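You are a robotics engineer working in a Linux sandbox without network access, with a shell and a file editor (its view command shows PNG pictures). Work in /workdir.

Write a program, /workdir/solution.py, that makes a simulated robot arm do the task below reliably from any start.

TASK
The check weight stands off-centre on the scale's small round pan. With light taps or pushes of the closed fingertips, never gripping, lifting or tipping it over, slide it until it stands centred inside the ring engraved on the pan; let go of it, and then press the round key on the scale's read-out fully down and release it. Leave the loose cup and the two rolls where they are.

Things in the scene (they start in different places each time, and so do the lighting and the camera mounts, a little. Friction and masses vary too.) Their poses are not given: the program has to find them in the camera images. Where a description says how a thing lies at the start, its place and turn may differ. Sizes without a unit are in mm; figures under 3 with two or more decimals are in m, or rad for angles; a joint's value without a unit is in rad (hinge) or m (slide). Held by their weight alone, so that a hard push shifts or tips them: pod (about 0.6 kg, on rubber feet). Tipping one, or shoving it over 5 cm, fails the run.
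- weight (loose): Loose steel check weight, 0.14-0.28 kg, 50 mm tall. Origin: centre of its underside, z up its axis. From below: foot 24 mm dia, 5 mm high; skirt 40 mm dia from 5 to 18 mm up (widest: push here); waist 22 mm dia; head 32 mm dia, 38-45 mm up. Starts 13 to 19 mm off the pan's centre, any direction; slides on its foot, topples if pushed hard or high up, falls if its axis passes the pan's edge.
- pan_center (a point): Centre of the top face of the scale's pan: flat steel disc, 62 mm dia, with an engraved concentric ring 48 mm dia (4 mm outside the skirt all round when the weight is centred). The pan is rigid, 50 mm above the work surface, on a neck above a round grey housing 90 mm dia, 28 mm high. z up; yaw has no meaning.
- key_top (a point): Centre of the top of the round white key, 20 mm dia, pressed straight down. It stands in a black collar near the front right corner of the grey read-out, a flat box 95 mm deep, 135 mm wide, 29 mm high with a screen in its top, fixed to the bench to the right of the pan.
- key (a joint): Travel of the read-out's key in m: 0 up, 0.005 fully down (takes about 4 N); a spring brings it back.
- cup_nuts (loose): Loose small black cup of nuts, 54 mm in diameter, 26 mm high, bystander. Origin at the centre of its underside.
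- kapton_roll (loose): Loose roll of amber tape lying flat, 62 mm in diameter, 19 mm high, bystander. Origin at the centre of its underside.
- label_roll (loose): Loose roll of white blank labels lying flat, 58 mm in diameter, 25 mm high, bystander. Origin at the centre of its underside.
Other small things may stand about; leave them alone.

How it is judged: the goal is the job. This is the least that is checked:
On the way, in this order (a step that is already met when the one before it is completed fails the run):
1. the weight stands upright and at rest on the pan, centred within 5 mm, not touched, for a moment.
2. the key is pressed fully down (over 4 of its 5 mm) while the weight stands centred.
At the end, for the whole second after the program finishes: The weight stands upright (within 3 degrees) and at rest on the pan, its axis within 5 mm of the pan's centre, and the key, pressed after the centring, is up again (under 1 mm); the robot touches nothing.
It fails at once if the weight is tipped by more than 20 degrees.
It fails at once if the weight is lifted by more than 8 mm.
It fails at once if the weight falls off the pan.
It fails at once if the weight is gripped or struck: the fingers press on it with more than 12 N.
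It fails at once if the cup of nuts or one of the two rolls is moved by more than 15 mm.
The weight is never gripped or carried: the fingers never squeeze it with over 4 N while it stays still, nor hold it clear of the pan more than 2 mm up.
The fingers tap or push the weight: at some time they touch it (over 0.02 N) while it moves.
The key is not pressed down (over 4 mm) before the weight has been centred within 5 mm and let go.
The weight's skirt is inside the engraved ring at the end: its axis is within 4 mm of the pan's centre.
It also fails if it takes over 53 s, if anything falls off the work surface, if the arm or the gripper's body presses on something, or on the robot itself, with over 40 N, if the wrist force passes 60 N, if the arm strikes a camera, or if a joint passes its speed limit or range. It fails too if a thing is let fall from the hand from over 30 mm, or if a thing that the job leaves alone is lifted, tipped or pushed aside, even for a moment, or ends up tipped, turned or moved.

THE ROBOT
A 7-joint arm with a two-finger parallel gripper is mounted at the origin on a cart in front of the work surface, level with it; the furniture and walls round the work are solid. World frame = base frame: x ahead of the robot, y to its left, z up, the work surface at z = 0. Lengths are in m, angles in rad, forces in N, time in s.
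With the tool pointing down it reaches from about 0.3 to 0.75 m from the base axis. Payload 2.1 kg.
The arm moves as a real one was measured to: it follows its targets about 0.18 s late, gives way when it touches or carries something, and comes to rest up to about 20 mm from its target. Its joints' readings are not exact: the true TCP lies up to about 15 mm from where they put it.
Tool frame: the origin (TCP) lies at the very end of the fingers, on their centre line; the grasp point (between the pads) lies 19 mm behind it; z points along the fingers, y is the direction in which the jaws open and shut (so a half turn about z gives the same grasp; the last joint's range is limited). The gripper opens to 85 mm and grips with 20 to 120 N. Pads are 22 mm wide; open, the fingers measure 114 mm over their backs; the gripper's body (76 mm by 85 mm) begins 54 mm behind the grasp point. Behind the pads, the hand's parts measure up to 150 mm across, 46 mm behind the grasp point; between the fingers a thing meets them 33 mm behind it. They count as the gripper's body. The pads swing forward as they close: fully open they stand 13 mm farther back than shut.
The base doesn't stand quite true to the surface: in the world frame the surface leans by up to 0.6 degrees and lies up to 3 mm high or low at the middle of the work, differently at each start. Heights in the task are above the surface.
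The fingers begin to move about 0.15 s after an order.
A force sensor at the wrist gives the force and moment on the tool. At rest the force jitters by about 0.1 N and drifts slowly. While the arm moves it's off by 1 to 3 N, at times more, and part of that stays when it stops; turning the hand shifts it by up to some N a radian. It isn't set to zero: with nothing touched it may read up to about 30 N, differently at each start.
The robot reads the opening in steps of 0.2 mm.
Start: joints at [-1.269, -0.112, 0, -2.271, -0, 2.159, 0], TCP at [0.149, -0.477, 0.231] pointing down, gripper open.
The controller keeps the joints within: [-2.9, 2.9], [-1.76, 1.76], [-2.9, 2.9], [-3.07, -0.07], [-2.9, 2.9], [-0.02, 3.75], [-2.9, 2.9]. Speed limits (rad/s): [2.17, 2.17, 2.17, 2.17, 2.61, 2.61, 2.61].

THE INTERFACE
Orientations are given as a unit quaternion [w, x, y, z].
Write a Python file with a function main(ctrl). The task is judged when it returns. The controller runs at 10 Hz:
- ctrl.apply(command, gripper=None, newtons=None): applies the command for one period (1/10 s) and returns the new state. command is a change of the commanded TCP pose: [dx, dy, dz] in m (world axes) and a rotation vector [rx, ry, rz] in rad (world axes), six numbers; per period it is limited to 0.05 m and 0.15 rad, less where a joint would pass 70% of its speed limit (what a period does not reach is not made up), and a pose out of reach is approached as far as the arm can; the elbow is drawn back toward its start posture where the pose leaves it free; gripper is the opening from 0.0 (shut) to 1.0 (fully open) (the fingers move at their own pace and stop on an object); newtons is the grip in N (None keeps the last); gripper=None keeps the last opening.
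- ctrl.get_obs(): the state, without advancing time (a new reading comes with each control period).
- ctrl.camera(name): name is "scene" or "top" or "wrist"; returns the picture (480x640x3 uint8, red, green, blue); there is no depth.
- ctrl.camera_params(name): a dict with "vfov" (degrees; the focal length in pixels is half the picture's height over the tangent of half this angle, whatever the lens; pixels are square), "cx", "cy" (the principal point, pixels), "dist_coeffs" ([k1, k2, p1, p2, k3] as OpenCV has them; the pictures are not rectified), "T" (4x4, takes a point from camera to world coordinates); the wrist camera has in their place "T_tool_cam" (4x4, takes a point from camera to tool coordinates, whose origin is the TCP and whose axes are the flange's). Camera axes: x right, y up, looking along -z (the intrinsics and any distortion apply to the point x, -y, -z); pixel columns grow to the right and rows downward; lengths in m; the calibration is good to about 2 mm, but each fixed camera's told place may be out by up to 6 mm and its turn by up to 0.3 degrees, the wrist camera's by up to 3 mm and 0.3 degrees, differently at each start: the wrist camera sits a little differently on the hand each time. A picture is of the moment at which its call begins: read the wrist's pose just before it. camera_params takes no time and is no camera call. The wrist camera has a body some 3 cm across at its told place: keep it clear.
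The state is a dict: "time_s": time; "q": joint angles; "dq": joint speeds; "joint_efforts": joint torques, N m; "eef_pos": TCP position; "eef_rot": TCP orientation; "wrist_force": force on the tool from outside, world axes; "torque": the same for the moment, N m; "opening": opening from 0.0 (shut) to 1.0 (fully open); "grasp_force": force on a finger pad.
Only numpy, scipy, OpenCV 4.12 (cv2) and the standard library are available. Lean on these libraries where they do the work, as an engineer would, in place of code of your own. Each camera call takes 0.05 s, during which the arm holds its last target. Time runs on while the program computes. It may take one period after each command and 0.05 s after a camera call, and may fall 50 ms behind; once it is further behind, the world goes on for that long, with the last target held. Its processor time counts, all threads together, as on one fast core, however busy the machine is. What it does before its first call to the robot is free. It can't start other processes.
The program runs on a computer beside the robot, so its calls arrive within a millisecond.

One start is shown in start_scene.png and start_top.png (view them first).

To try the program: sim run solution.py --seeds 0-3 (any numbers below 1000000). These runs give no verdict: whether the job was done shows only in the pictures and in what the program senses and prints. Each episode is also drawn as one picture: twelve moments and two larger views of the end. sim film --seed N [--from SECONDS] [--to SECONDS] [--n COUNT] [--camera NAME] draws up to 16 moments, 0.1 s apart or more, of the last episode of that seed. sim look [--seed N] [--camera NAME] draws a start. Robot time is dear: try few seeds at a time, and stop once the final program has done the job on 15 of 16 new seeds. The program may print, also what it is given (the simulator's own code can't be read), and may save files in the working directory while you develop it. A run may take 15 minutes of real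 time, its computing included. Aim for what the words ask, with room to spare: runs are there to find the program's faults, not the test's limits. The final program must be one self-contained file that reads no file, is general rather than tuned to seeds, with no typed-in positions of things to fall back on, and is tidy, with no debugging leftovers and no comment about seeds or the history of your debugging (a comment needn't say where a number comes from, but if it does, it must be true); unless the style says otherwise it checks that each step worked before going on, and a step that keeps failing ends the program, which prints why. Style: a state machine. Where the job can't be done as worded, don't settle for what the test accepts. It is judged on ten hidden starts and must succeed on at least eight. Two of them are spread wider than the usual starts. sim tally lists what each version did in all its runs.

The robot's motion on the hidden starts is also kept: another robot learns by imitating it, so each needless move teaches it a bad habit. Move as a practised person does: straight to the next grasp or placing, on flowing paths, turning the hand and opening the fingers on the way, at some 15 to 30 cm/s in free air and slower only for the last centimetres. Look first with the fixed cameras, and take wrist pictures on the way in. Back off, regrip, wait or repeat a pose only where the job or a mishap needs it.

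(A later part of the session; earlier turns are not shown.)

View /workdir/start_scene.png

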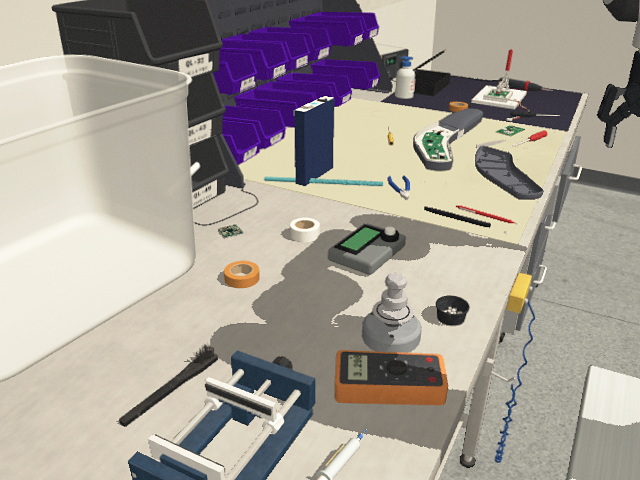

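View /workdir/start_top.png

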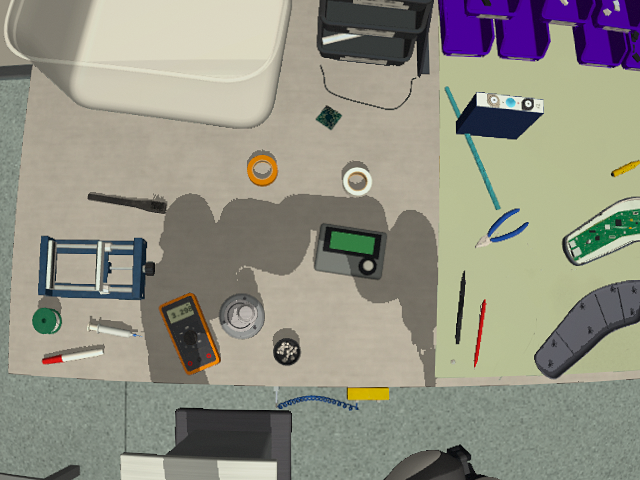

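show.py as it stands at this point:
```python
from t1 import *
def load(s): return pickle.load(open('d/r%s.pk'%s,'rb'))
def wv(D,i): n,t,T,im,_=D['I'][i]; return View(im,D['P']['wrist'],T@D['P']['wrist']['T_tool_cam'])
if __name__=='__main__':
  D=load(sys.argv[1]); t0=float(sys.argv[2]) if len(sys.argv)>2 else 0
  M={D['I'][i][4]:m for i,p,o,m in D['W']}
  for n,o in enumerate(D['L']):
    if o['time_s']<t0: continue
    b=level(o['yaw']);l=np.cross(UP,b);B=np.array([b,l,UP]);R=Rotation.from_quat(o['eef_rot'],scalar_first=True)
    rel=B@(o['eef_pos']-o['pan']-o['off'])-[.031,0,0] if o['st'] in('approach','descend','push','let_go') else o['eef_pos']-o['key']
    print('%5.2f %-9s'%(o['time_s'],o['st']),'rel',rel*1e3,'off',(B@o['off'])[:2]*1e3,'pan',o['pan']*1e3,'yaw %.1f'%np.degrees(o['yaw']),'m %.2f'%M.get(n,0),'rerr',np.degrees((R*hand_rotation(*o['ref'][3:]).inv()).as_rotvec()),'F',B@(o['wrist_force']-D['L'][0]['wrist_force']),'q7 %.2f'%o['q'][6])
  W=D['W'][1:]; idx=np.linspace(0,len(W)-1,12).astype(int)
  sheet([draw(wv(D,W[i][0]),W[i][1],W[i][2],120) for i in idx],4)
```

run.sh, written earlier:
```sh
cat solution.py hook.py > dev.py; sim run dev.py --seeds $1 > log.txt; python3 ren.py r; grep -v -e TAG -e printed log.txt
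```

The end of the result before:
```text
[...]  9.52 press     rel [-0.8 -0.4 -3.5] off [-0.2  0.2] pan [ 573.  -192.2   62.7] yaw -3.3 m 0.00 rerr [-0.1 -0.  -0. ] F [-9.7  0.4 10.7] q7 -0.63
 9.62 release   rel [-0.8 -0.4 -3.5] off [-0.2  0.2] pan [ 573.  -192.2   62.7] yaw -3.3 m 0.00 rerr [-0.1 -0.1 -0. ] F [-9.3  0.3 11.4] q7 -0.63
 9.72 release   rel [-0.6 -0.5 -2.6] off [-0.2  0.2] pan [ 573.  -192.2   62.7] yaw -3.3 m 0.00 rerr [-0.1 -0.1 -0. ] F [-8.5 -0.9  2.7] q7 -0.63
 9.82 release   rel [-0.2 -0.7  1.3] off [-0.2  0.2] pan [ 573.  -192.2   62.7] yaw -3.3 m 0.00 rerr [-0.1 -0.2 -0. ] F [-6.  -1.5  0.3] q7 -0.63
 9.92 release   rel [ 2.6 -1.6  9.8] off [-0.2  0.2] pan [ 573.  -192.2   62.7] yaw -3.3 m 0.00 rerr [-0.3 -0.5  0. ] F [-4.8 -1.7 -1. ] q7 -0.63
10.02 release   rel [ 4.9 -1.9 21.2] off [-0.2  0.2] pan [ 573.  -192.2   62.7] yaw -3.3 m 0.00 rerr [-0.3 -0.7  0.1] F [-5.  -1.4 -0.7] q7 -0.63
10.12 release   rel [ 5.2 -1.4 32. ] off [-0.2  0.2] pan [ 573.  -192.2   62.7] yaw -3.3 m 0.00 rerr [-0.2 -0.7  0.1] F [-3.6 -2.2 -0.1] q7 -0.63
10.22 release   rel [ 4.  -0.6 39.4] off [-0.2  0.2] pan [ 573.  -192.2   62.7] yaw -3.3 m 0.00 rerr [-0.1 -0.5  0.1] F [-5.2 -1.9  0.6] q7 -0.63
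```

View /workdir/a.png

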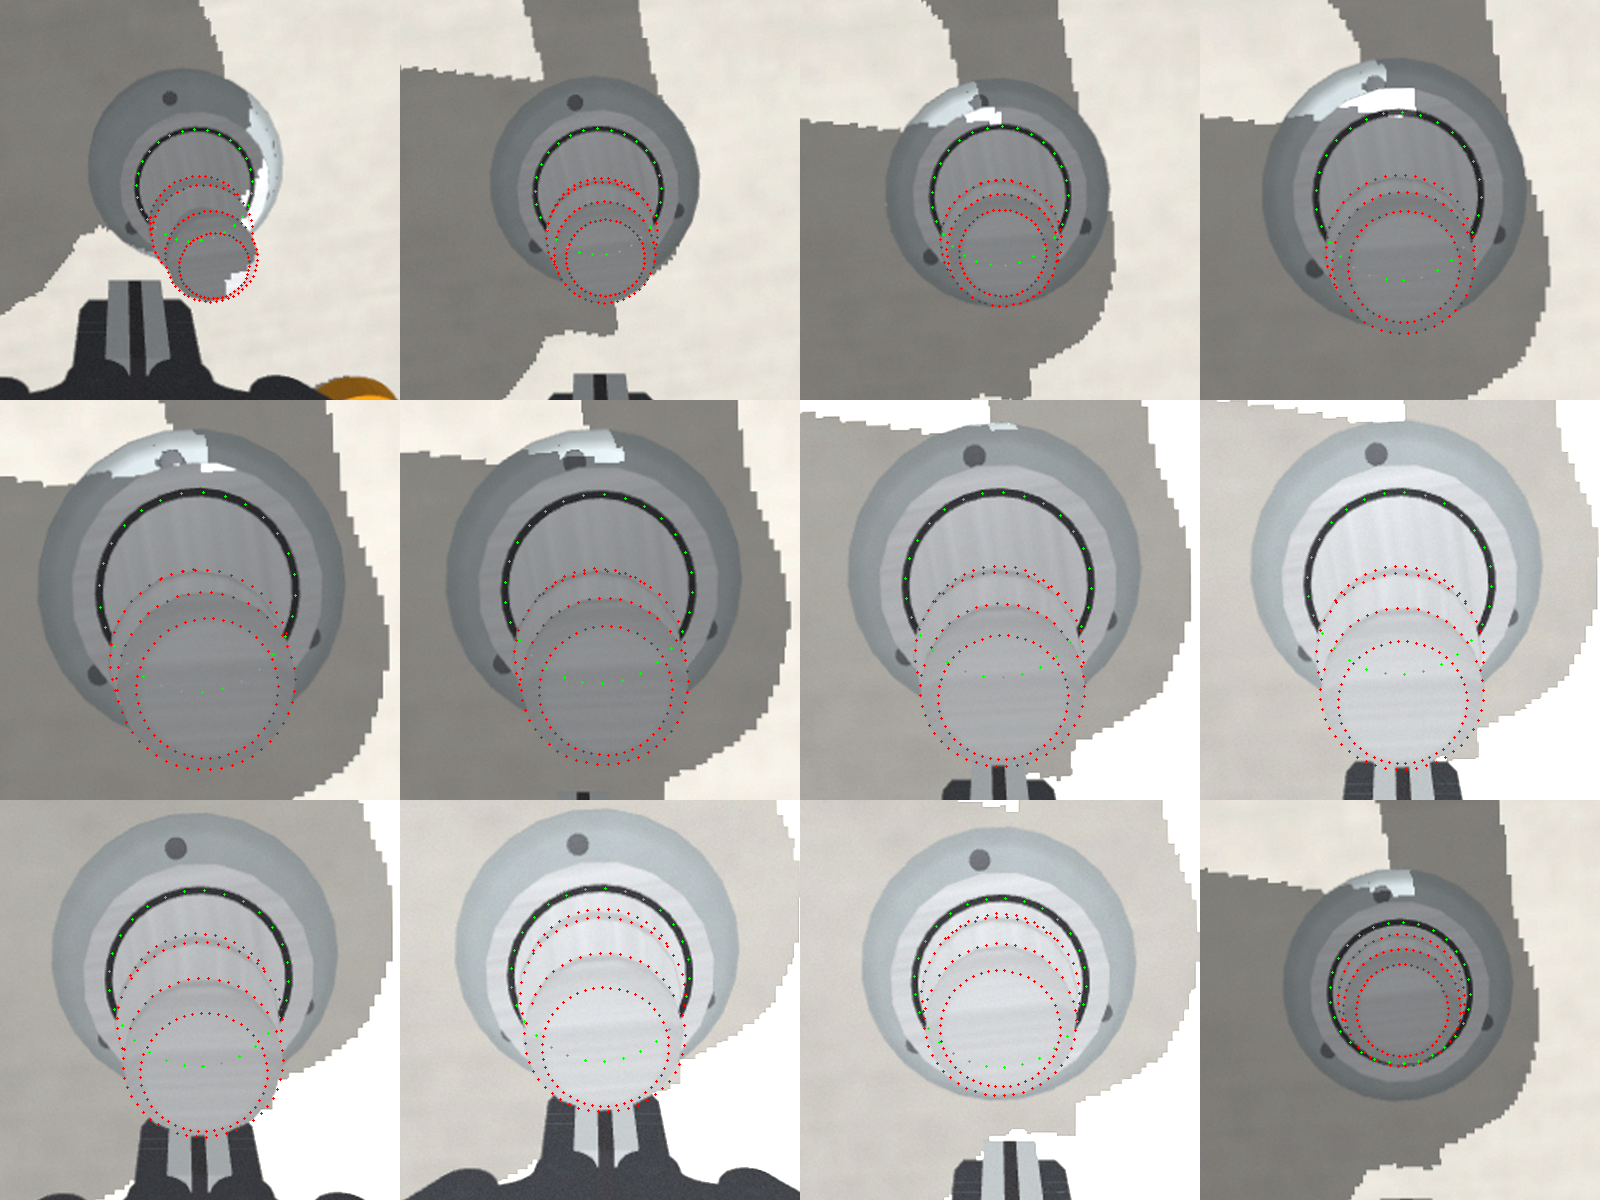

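```bash
cd /workdir; sh run.sh 1-3; cat > summ.py <<'E'
from show import *
for s in sys.argv[1:]:
    D=load(s);L=D['L'];M={D['I'][i][4]-1:(p,o,m) for i,p,o,m in D['W'][1:]}
    st=lambda *n:[o for o in L if o['st'] in n]
    def rel(o,n):
        p,f=(M[n][:2] if n in M else (o['pan'],o['off']));b=level(o['yaw']);return np.array([b,np.cross(UP,b),UP])@(o['eef_pos']-p-f)*1e3-[31,0,0]
    P=np.array([rel(o,n) for n,o in enumerate(L) if o['st']=='push']);Dn=np.array([rel(o,n) for n,o in enumerate(L) if o['st']=='descend'])
    ms=[w[3] for w in D['W'][1:]]; F=np.array([o['wrist_force'] for o in st('push')])
    dur=' '.join('%.1f'%(len(st(n)) and st(n)[-1]['time_s']) for n in('approach','descend','push','let_go','go_to_key','press','release'))
    print(s,'t',dur,'| pan',L[-1]['pan']*1e3,'yaw %.0f>%.0f'%(np.degrees(L[0]['yaw']),np.degrees(st('push')[0]['yaw'])),'roll %.0f q7 %.2f'%(np.degrees(st('push')[0]['ref'][5]),max(abs(o['q'][6]) for o in L)),'| zmin %.1f gapmin %.1f | push z %.1f..%.1f lat %.1f gap %.1f F %.1f'%(Dn[:,2].min(),Dn[Dn[:,2]<55,0].min(),P[:,2].min(),P[:,2].max(),abs(P[P[:,0]<3,1]).max(),P[-3:,0].mean(),np.linalg.norm(F-F[0],axis=1).max()),'| m %.2f lost %d'%(min(ms),sum(not o['trk'] for o in st('descend','push','let_go'))),'| key',(st('press')[-1]['eef_pos']-L[-1]['key'])*1e3)
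E
python3 summ.py 0 1 2 3; python3 show.py 3 2.5 | cut -c1-200; python3 - <<'E'
from show import *
for s in (0,1):
  D=load(s)
  for o in D['L']:
    if o['st'] in('descend','press'): print('%.2f'%o['time_s'],o['ref'][:3]*1e3,(o['eef_pos']-o['ref'][:3])*1e3,o['trim'][:3]*1e3,np.degrees(o['trim'][3:]))
E
```

View /workdir/a.png

```text
seed 1: ran (13.43 s, 0.18 s of it while the program computed)
  peaks (forces smoothed over 0.04 s; joint_speed as a share of its limit): {'wrist_N': 16.36, 'joint_speed': 0.45}
    weight is 0.6 mm off centre
    key went down 3.6 mm under 8.4 N
    done
seed 2: stopped at 5.61 s: the arm or the gripper's body pressed on something with over 40 N (gripper body/arm wrist3 on tote_milky_c6) (5.61 s, 0.18 s of it while the program computed)
  peaks (forces smoothed over 0.04 s; joint_speed as a share of its limit): {'wrist_N': 35.83, 'joint_speed': 0.38}
seed 3: ran (10.22 s, 0.17 s of it while the program computed)
  peaks (forces smoothed over 0.04 s; joint_speed as a share of its limit): {'wrist_N': 11.14, 'joint_speed': 0.64}
    weight is 1.3 mm off centre
    key went down 7.3 mm under 10.9 N
    done
seed 1 drawn, picture: /workdir/pics/film_30_1.png
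seed 2 drawn, picture: /workdir/pics/film_30_2.png
seed 3 drawn, picture: /workdir/pics/film_30_3.png
3 run
0 t 2.5 4.6 5.8 6.7 7.8 9.5 10.2 | pan [ 573.  -192.2   62.7] yaw -9>-3 roll 0 q7 0.63 | zmin 2.6 gapmin 8.7 | push z 7.6..9.1 lat 1.3 gap -1.0 F 1.1 | m 0.31 lost 0 | key [-0.8 -0.4 -3.5]
1 t 3.0 5.8 7.2 8.1 9.6 11.3 12.0 | pan [ 687.3 -101.7   59.5] yaw -17>-13 roll 0 q7 0.40 | zmin -1.2 gapmin 10.0 | push z 6.3..10.6 lat 1.8 gap -0.5 F 2.5 | m 0.42 lost 0 | key [-1.4  1.3 -0.4]
 2.52 descend   rel [27.3 -6.7 48.4] off [17.3  0.1] pan [ 511.1 -205.6   55.1] yaw -150.5 m 0.47 rerr [ 0.1 -0.2 -0.8] F [ 0.9  0.7 -0.1] q7 2.08
 2.67 descend   rel [26.5 -5.1 26.5] off [17.4 -0.1] pan [ 511.5 -205.2   55.2] yaw -150.8 m 0.46 rerr [ 0.3  0.1 -0.1] F [-0.   0.6 -1.9] q7 2.09
 2.83 descend   rel [24.9 -2.7 12.3] off [17.4 -0. ] pan [ 511.8 -204.7   55.2] yaw -151.0 m 0.46 rerr [0.5 0.3 0.1] F [ 0.5  0.7 -0.8] q7 2.10
 2.98 descend   rel [20.1 -0.1  7.6] off [17.5  0.1] pan [ 511.9 -204.5   55.2] yaw -150.7 m 0.46 rerr [ 0.5  0.2 -0.2] F [ 0.7  1.4 -1.1] q7 2.11
 3.12 push      rel [12.6  2.4  9. ] off [18.3 -0.2] pan [ 511.9 -204.4   55.3] yaw -151.5 m 0.41 rerr [ 0.2 -0.   0.5] F [ 0.9  0.4 -0.2] q7 2.13
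 3.27 push      rel [ 7.2  1.6 11. ] off [17.6  0.1] pan [ 512.  -204.4   55.2] yaw -151.3 m 0.41 rerr [ 0.  -0.2  0.2] F [ 0.1  0.7 -0.4] q7 2.14
 3.42 push      rel [ 3.9  0.2 11.2] off [17.8  0. ] pan [ 512.1 -204.5   55.3] yaw -151.2 m 0.41 rerr [-0.1 -0.2  0. ] F [ 0.5  0.7 -0.4] q7 2.15
 3.58 push      rel [ 3.2 -0.6 10.7] off [17.8  0. ] pan [ 512.2 -204.5   55.5] yaw -151.2 m 0.40 rerr [-0.2 -0.1 -0. ] F [ 0.7  0.9 -0.2] q7 2.15
 3.73 push      rel [ 2.  -0.3 10.3] off [17.8  0. ] pan [ 512.2 -204.5   55.5] yaw -151.2 m 0.38 rerr [-0.2 -0.1 -0. ] F [ 0.6  0.7 -0.1] q7 2.16
 3.88 push      rel [-1.7  0.8  9.7] off [17.5 -0. ] pan [ 512.3 -204.4   55.7] yaw -151.2 m 0.37 rerr [-0.2 -0.2 -0. ] F [ 1.1  0.8 -0.1] q7 2.16
 4.03 push      rel [-5.7  1.5  9.6] off [15.6  0.1] pan [ 512.3 -204.5   55.6] yaw -151.1 m 0.38 rerr [-0.3 -0.3 -0.1] F [1.1 1.4 0.4] q7 2.17
 4.17 push      rel [-5.6  1.5  9.1] off [9.7 0.1] pan [ 512.4 -204.5   55.6] yaw -150.9 m 0.37 rerr [-0.3 -0.4 -0.2] F [0.4 1.  0.2] q7 2.18
 4.33 push      rel [-2.9  0.   8.3] off [3.9 0.3] pan [ 512.4 -204.5   55.7] yaw -149.2 m 0.39 rerr [-0.3 -0.4 -1.2] F [1.1 1.1 0. ] q7 2.18
 4.47 push      rel [-0.  -0.4  7.9] off [0.8 0.2] pan [ 512.5 -204.5   55.7] yaw -149.2 m 0.39 rerr [-0.2 -0.2 -1.5] F [0.8 0.9 0.1] q7 2.18
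 4.62 push      rel [ 0.4 -0.6  8.1] off [0.8 0.2] pan [ 512.5 -204.5   55.6] yaw -149.2 m 0.38 rerr [-0.1  0.1 -1.5] F [ 0.8  0.7 -0.1] q7 2.18
 4.78 push      rel [ 0.1 -0.2  8.6] off [0.7 0. ] pan [ 512.5 -204.6   55.7] yaw -149.2 m 0.37 rerr [-0.2  0.2 -1.3] F [ 0.9  0.7 -0.5] q7 2.17
 4.92 let_go    rel [0.4 0.  8.7] off [0.5 0.1] pan [ 512.5 -204.6   55.8] yaw -149.2 m 0.37 rerr [-0.2  0.2 -0.4] F [-0.1  0.5 -0.6] q7 2.16
 5.08 let_go    rel [6.9 3.7 8.3] off [0.7 0.3] pan [ 512.5 -204.6   55.6] yaw -149.2 m 0.37 rerr [-0.4  0.3  0.3] F [-0.1  2.  -0.2] q7 2.13
 5.22 let_go    rel [15.7  8.7  8.5] off [0.5 0.1] pan [ 512.4 -204.6   55.6] yaw -149.2 m 0.39 rerr [-0.2  0.3  0.4] F [ 1.3  1.9 -0.8] q7 2.10
 5.38 let_go    rel [18.6 10.  16.1] off [ 1.5 -0.2] pan [ 512.1 -204.6   55.9] yaw -149.2 m 0.42 rerr [0.1 0.4 0. ] F [ 0.6  1.4 -1.2] q7 2.09
 5.53 let_go    rel [19.8  9.  35.8] off [ 1.3 -0.1] pan [ 512.  -204.8   55.8] yaw -149.2 m 0.45 rerr [ 0.1  0.5 -0.2] F [ 0.3  0.8 -0.9] q7 2.08
 5.67 let_go    rel [21.   7.5 61.8] off [ 1.3 -0.1] pan [ 511.8 -205.2   55.4] yaw -149.2 m 0.44 rerr [-0.2  0.4 -0.2] F [0.5 1.2 0.7] q7 2.08
 5.83 go_to_key rel [ -4.3 143.3  88.9] off [ 1.3 -0.1] pan [ 511.5 -205.7   55.6] yaw -149.2 m 0.43 rerr [ 1.1 -2.4 -0.1] F [0.3 1.2 0.2] q7 2.08
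 5.92 go_to_key rel [ -6.6 143.7  99.3] off [ 1.3 -0.1] pan [ 511.5 -205.7   55.6] yaw -149.2 m 0.00 rerr [ 1.4 -2.5  0.3] F [ 0.7 -1.7 -0.4] q7 2.08
 6.03 go_to_key rel [ -7.5 135.9 109. ] off [ 1.3 -0.1] pan [ 511.5 -205.7   55.6] yaw -149.2 m 0.00 rerr [ 1.  -1.6  0.7] F [ 0.3 -0.2 -0.6] q7 2.08
 6.12 go_to_key rel [ -7.7 119.8 117.6] off [ 1.3 -0.1] pan [ 511.5 -205.7   55.6] yaw -149.2 m 0.00 rerr [ 0.5 -1.2  0.2] F [0.6 1.5 0.2] q7 2.08
 6.22 go_to_key rel [ -7.4  99.9 120.8] off [ 1.3 -0.1] pan [ 511.5 -205.7   55.6] yaw -149.2 m 0.00 rerr [ 0.  -1.1 -0.3] F [ 1.1 -0.   0.6] q7 2.06
 6.33 go_to_key rel [ -7.7  78.6 116.4] off [ 1.3 -0.1] pan [ 511.5 -205.7   55.6] yaw -149.2 m 0.00 rerr [-0.1 -1.  -0.5] F [1.1 0.4 0.7] q7 2.04
 6.47 go_to_key rel [ -8.   53.6 100.1] off [ 1.3 -0.1] pan [ 511.5 -205.7   55.6] yaw -149.2 m 0.00 rerr [ 0.3 -0.2 -0.6] F [ 1.7  2.  -0.3] q7 2.00
 6.62 press     rel [-7.6 34.  85.2] off [ 1.3 -0.1] pan [ 511.5 -205.7   55.6] yaw -149.2 m 0.00 rerr [ 0.8  0.4 -0.5] F [ 0.2  0.8 -0.2] q7 1.97
 6.78 press     rel [-6.2 20.6 72.4] off [ 1.3 -0.1] pan [ 511.5 -205.7   55.6] yaw -149.2 m 0.00 rerr [ 0.8  0.6 -0.3] F [-0.1  1.   0.1] q7 1.96
 6.92 press     rel [-4.1 12.4 53.9] off [ 1.3 -0.1] pan [ 511.5 -205.7   55.6] yaw -149.2 m 0.00 rerr [ 0.5  0.4 -0.2] F [ 0.3  1.3 -0.1] q7 1.95
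 7.08 press     rel [-3.3  8.  30.8] off [ 1.3 -0.1] pan [ 511.5 -205.7   55.6] yaw -149.2 m 0.00 rerr [ 0.3  0.2 -0.2] F [ 0.6  1.4 -0.5] q7 1.94
 7.22 press     rel [-2.9  5.  11.6] off [ 1.3 -0.1] pan [ 511.5 -205.7   55.6] yaw -149.2 m 0.00 rerr [ 0.3  0.2 -0.1] F [-0.1  1.  -1.4] q7 1.94
 7.33 press     rel [-2.3  3.2  4.6] off [ 1.3 -0.1] pan [ 511.5 -205.7   55.6] yaw -149.2 m 0.00 rerr [ 0.2  0.2 -0. ] F [ 0.7  1.2 -1. ] q7 1.94
 7.42 press     rel [-0.9  1.   2.7] off [ 1.3 -0.1] pan [ 511.5 -205.7   55.6] yaw -149.2 m 0.00 rerr [ 0.2  0.2 -0. ] F [ 0.6 -0.4  0.2] q7 1.94
 7.53 press     rel [ 0.8 -0.9  4.2] off [ 1.3 -0.1] pan [ 511.5 -205.7   55.6] yaw -149.2 m 0.00 rerr [ 0. -0. -0.] F [ 0.1  1.4 -0.6] q7 1.94
 7.62 press     rel [ 1.8 -2.2  5.4] off [ 1.3 -0.1] pan [ 511.5 -205.7   55.6] yaw -149.2 m 0.00 rerr [-0.1 -0.2 -0. ] F [ 0.3  1.3 -0.2] q7 1.94
 7.72 press     rel [ 1.6 -2.2  4.9] off [ 1.3 -0.1] pan [ 511.5 -205.7   55.6] yaw -149.2 m 0.00 rerr [-0.1 -0.1 -0. ] F [0.7 1.3 0.1] q7 1.94
 7.83 press     rel [ 0.9 -1.7  2.5] off [ 1.3 -0.1] pan [ 511.5 -205.7   55.6] yaw -149.2 m 0.00 rerr [ 0.  0. -0.] F [0.6 2.  1.2] q7 1.94
 7.92 press     rel [ 1.  -1.7 -0.6] off [ 1.3 -0.1] pan [ 511.5 -205.7   55.6] yaw -149.2 m 0.00 rerr [ 0. -0. -0.] F [1.  0.7 3. ] q7 1.94
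 8.03 press     rel [ 1.3 -1.9 -2.4] off [ 1.3 -0.1] pan [ 511.5 -205.7   55.6] yaw -149.2 m 0.00 rerr [-0.  -0.1 -0. ] F [ 2.2 -4.1 10.5] q7 1.94
 8.12 press     rel [ 1.3 -1.9 -2.4] off [ 1.3 -0.1] pan [ 511.5 -205.7   55.6] yaw -149.2 m 0.00 rerr [-0.  -0.1 -0. ] F [ 2.1 -2.9  9.9] q7 1.94
 8.22 release   rel [ 1.2 -1.8 -2.4] off [ 1.3 -0.1] pan [ 511.5 -205.7   55.6] yaw -149.2 m 0.00 rerr [-0.  -0.1 -0. ] F [ 2.2 -2.7 10.2] q7 1.94
 8.32 release   rel [ 1.4 -1.9 -1.5] off [ 1.3 -0.1] pan [ 511.5 -205.7   55.6] yaw -149.2 m 0.00 rerr [-0.1 -0.1  0. ] F [ 2.  -2.2  2.6] q7 1.94
 8.43 release   rel [ 1.5 -2.1  2.4] off [ 1.3 -0.1] pan [ 511.5 -205.7   55.6] yaw -149.2 m 0.00 rerr [-0.1 -0.1  0. ] F [1.4 0.3 0.3] q7 1.94
 8.53 release   rel [ 3.  -3.2 10.6] off [ 1.3 -0.1] pan [ 511.5 -205.7   55.6] yaw -149.2 m 0.00 rerr [-0.4 -0.4  0.1] F [ 0.1  1.5 -0.9] q7 1.94
 8.62 release   rel [ 3.4 -3.5 21.5] off [ 1.3 -0.1] pan [ 511.5 -205.7   55.6] yaw -149.2 m 0.00 rerr [-0.5 -0.4  0.1] F [ 0.3  1.  -0.1] q7 1.94
 8.72 release   rel [ 2.6 -3.  32. ] off [ 1.3 -0.1] pan [ 511.5 -205.7   55.6] yaw -149.2 m 0.00 rerr [-0.5 -0.3  0.1] F [-0.1  1.2 -0.4] q7 1.94
 8.82 release   rel [ 1.4 -2.2 39.2] off [ 1.3 -0.1] pan [ 511.5 -205.7   55.6] yaw -149.2 m 0.00 rerr [-0.4 -0.2  0.1] F [1.  0.5 0. ] q7 1.94
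2.62 [ 621.7 -202.9  145.5] [-21.1  -3.6   3.7] [ 3.1 -4.3  0.2] [-0.4  0.5 -0.2]
2.77 [ 630.9 -199.9  140.9] [-14.5  -1.2   3.3] [ 3.5 -5.4  0.5] [-0.5  0.7 -0.4]
2.92 [ 635.3 -198.5  138.8] [-8.6 -2.4  1.2] [ 4.5 -6.8  1.4] [-0.7  0.8 -0.5]
3.07 [ 637.8 -197.6  124.5] [-3.5 -3.2 12.9] [ 5.  -6.7  2.1] [-0.8  0.8 -0.2]
3.22 [ 638.3 -197.4  102. ] [-0.9 -2.  28.7] [ 5.  -6.3  2.2] [-0.7  0.8  0.2]
3.37 [ 638.8 -197.5   85.6] [-1.7 -0.4 28.7] [ 4.8 -5.8  1.1] [-0.7  0.7  0.5]
3.52 [ 638.6 -197.1   77.8] [ 0.7 -1.3 14.6] [ 5.2 -5.7 -0.9] [-0.7  0.3  0.9]
3.67 [ 634.9 -196.3   74.2] [ 7.2 -3.   0.6] [ 4.9 -5.3 -1.8] [-0.8 -0.   1.1]
3.82 [ 630.4 -195.5   72.6] [11.5 -4.1 -6. ] [ 3.7 -4.6 -0.1] [-0.9 -0.2  1.1]
3.97 [ 627.7 -194.9   71.7] [11.5 -4.1 -7.1] [ 2.5 -4.   1.6] [-0.9 -0.2  1.1]
4.12 [ 626.4 -194.6   71.4] [ 8.6 -4.1 -4.4] [ 1.  -3.4  3.2] [-0.8 -0.2  1.1]
4.27 [ 625.7 -194.4   71.2] [ 5.5 -4.3 -1.6] [-0.6 -2.5  4.5] [-0.6 -0.3  1. ]
4.42 [ 625.5 -194.3   71.2] [ 2.7 -3.8 -0.3] [-2.2 -1.   5.1] [-0.3 -0.5  0.9]
4.57 [ 625.3 -194.2   71.1] [ 0.6 -2.2 -0.4] [-3.2  0.6  5.3] [-0.  -0.6  0.8]
7.92 [ 487.2 -378.9  120. ] [ 9.1 14.9 22.3] [1.5 3.6 6.1] [ 0.4 -0.6  0.7]
8.07 [ 484.8 -381.6   97.8] [ 5.2 10.2 35.2] [1.7 3.4 5. ] [ 0.4 -0.7  0.7]
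8.22 [ 482.4 -384.    76.8] [ 3.3  7.6 36.7] [1.6 2.9 3.9] [ 0.3 -0.7  0.7]
8.37 [ 481.6 -384.8   67.9] [ 1.3  5.6 20.5] [1.6 2.1 2.2] [ 0.3 -0.7  0.7]
8.52 [ 481.3 -385.    64.8] [-0.5  3.9  4. ] [1.7 0.8 0.4] [ 0.3 -0.7  0.6]
8.62 [ 481.2 -385.1   63.6] [-1.1  3.  -1.8] [ 2.1 -0.7  1.2] [ 0.2 -0.9  0.6]
8.72 [ 481.2 -385.1   61.1] [-1.3  1.6 -1.2] [ 2.5 -1.4  2.4] [ 0.2 -1.   0.6]
8.82 [ 481.2 -385.1   58.6] [-1.2  0.2  1.7] [ 2.9 -1.8  3.8] [ 0.1 -1.1  0.6]
8.92 [ 481.2 -385.2   56.1] [-1.1 -0.6  4.3] [ 3.2 -1.9  4.6] [ 0.1 -1.1  0.6]
9.02 [ 481.2 -385.2   53.6] [-1.1 -0.6  6.8] [ 3.5 -1.7  4.7] [ 0.2 -1.1  0.6]
9.12 [ 481.2 -385.2   51.1] [-1.1 -0.5  9. ] [ 3.8 -1.5  4. ] [ 0.2 -1.1  0.6]
9.22 [ 481.2 -385.2   48.6] [-1.  -0.4 10. ] [ 4.1 -1.4  2.7] [ 0.2 -1.1  0.6]
9.32 [ 481.2 -385.2   46.1] [-0.9 -0.4 10. ] [ 4.4 -1.3  1.3] [ 0.3 -1.1  0.6]
9.42 [ 481.2 -385.2   43.6] [-0.8 -0.5 10.8] [ 4.7 -1.2 -0.1] [ 0.3 -1.1  0.6]
9.52 [ 481.2 -385.2   41.1] [-0.8 -0.4 13.2] [ 4.8 -1.1 -1.6] [ 0.3 -1.1  0.6]
3.13 [ 730.8 -114.5  144.7] [-26.2  -5.4   3.6] [ 4.2 -4.8  0.1] [-0.5  0.6 -0.5]
3.28 [ 743.3 -116.   138.9] [-20.5   2.3   3.9] [ 5.2 -5.5  0.3] [-0.7  0.6 -0.7]
3.43 [ 749.2 -116.9  136.3] [-11.4   1.8   2. ] [ 6.8 -6.5  1.3] [-0.8  0.5 -0.7]
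3.58 [ 751.9 -117.2  135.1] [-3.2 -1.6 -0.3] [ 7.6 -6.7  2.3] [-0.8  0.3 -0.1]
3.73 [ 753.5 -117.4  121.5] [-3.4 -6.3 12.6] [ 7.2 -6.   3.1] [-0.8  0.3  0.3]
3.88 [ 753.7 -117.6   99. ] [-3.5 -9.1 32. ] [ 7.4 -4.9  3.1] [-0.7  0.1  0.5]
4.03 [ 753.9 -117.5   82.4] [ -2.2 -12.2  39.1] [ 7.7 -3.7  2.2] [-0.6 -0.1  0.6]
4.18 [ 753.8 -117.5   74.4] [  0.4 -13.4  25.5] [ 7.9 -2.6  0.6] [-0.4 -0.3  0.7]
4.33 [ 751.7 -116.5   70.5] [  5.3 -16.6  14.9] [ 7.9 -1.  -0.9] [-0.  -0.5  0.8]
4.48 [ 748.4 -115.2   68.7] [  9.  -15.5   9.1] [ 7.5  0.9 -1.9] [ 0.1 -0.3  1. ]
4.63 [ 745.7 -114.2   67.9] [  7.4 -12.5   2.5] [ 6.7  2.8 -2.8] [0.1 0.  1.2]
4.78 [ 743.3 -113.4   67.6] [  7.9 -11.8  -1.1] [ 6.   4.9 -3. ] [-0.1  0.   1.3]
4.93 [ 741.6 -112.8   67.5] [ 8.7 -9.9 -5.2] [ 5.1  6.9 -2.7] [-0.3 -0.   1.4]
5.08 [ 740.9 -112.4   67.6] [ 7.5 -4.9 -8.8] [ 3.9  8.5 -1.7] [-0.4 -0.1  1.3]
5.23 [ 740.6 -112.2   67.7] [ 5.1  1.1 -9.6] [ 2.7  9.4 -0. ] [-0.3 -0.   1.1]
5.38 [ 740.5 -112.2   68. ] [ 3.7  5.3 -7.6] [1.7 9.1 2. ] [-0.2 -0.1  0.6]
5.53 [ 740.5 -112.2   68.2] [ 3.9  7.1 -3.8] [0.9 7.8 3.7] [-0.1 -0.2  0.1]
5.68 [ 740.5 -112.3   68.3] [ 3.7  5.6 -0.7] [-0.   6.   4.6] [-0.  -0.3 -0.5]
5.83 [ 740.5 -112.3   68.3] [2.4 2.3 0.1] [-1.3  4.1  4.7] [ 0.  -0.3 -0.9]
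9.73 [ 572.  -401.   114.7] [ 8.  14.9 15.4] [0.3 5.6 6.9] [ 0.5 -0.6  0.3]
9.88 [ 570.  -403.7   93.7] [ 4.4 10.8 30.9] [0.3 5.5 6.3] [ 0.5 -0.7  0.4]
10.03 [ 569.4 -403.3   73.2] [ 0.3  5.7 36.7] [0.2 4.9 5.3] [ 0.5 -0.7  0.5]
10.18 [ 569.2 -402.9   65. ] [-1.9  3.5 21.6] [0.4 4.1 3.5] [ 0.5 -0.7  0.5]
10.33 [ 569.2 -402.7   61.7] [-2.6  3.2  4.9] [0.9 3.  1.6] [ 0.5 -0.8  0.6]
10.43 [ 569.2 -402.7   60.4] [-2.7  3.1 -1.1] [2.1 1.5 2. ] [ 0.5 -1.   0.6]
10.53 [ 569.1 -402.6   60. ] [-2.6  2.9 -2.4] [2.8 0.7 3.1] [ 0.5 -1.1  0.6]
10.63 [ 569.1 -402.6   57.5] [-2.2  2.5  1. ] [ 3.5 -0.1  4.1] [ 0.5 -1.2  0.6]
10.73 [ 569.1 -402.6   55. ] [-1.8  1.9  4.2] [ 4.2 -0.8  4.7] [ 0.4 -1.3  0.6]
10.83 [ 569.1 -402.6   52.5] [-1.6  1.6  6.8] [ 4.7 -1.4  4.7] [ 0.4 -1.3  0.7]
10.93 [ 569.1 -402.6   50. ] [-1.6  1.5  9.1] [ 5.1 -1.8  4. ] [ 0.4 -1.3  0.7]
11.03 [ 569.1 -402.6   47.5] [-1.6  1.4 10.2] [ 5.6 -2.3  2.7] [ 0.4 -1.3  0.7]
11.13 [ 569.1 -402.6   45. ] [-1.5  1.4  9.9] [ 6.  -2.6  1.4] [ 0.4 -1.3  0.7]
11.23 [ 569.1 -402.6   42.5] [-1.4  1.3 11.6] [ 6.4 -3.   0. ] [ 0.3 -1.3  0.7]
11.33 [ 569.1 -402.6   40. ] [-1.4  1.3 14.1] [ 6.7 -3.3 -1.4] [ 0.3 -1.3  0.7]
Traceback (most recent call last):
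  File "/workdir/summ.py", line 3, in <module>
    D=load(s);L=D['L'];M={D['I'][i][4]-1:(p,o,m) for i,p,o,m in D['W'][1:]}
  File "/workdir/show.py", line 2, in load
    def load(s): return pickle.load(open('d/r%s.pk'%s,'rb'))
                                    ~~~~^^^^^^^^^^^^^^^^^^^
FileNotFoundError: [Errno 2] No such file or directory: 'd/r2.pk'
```

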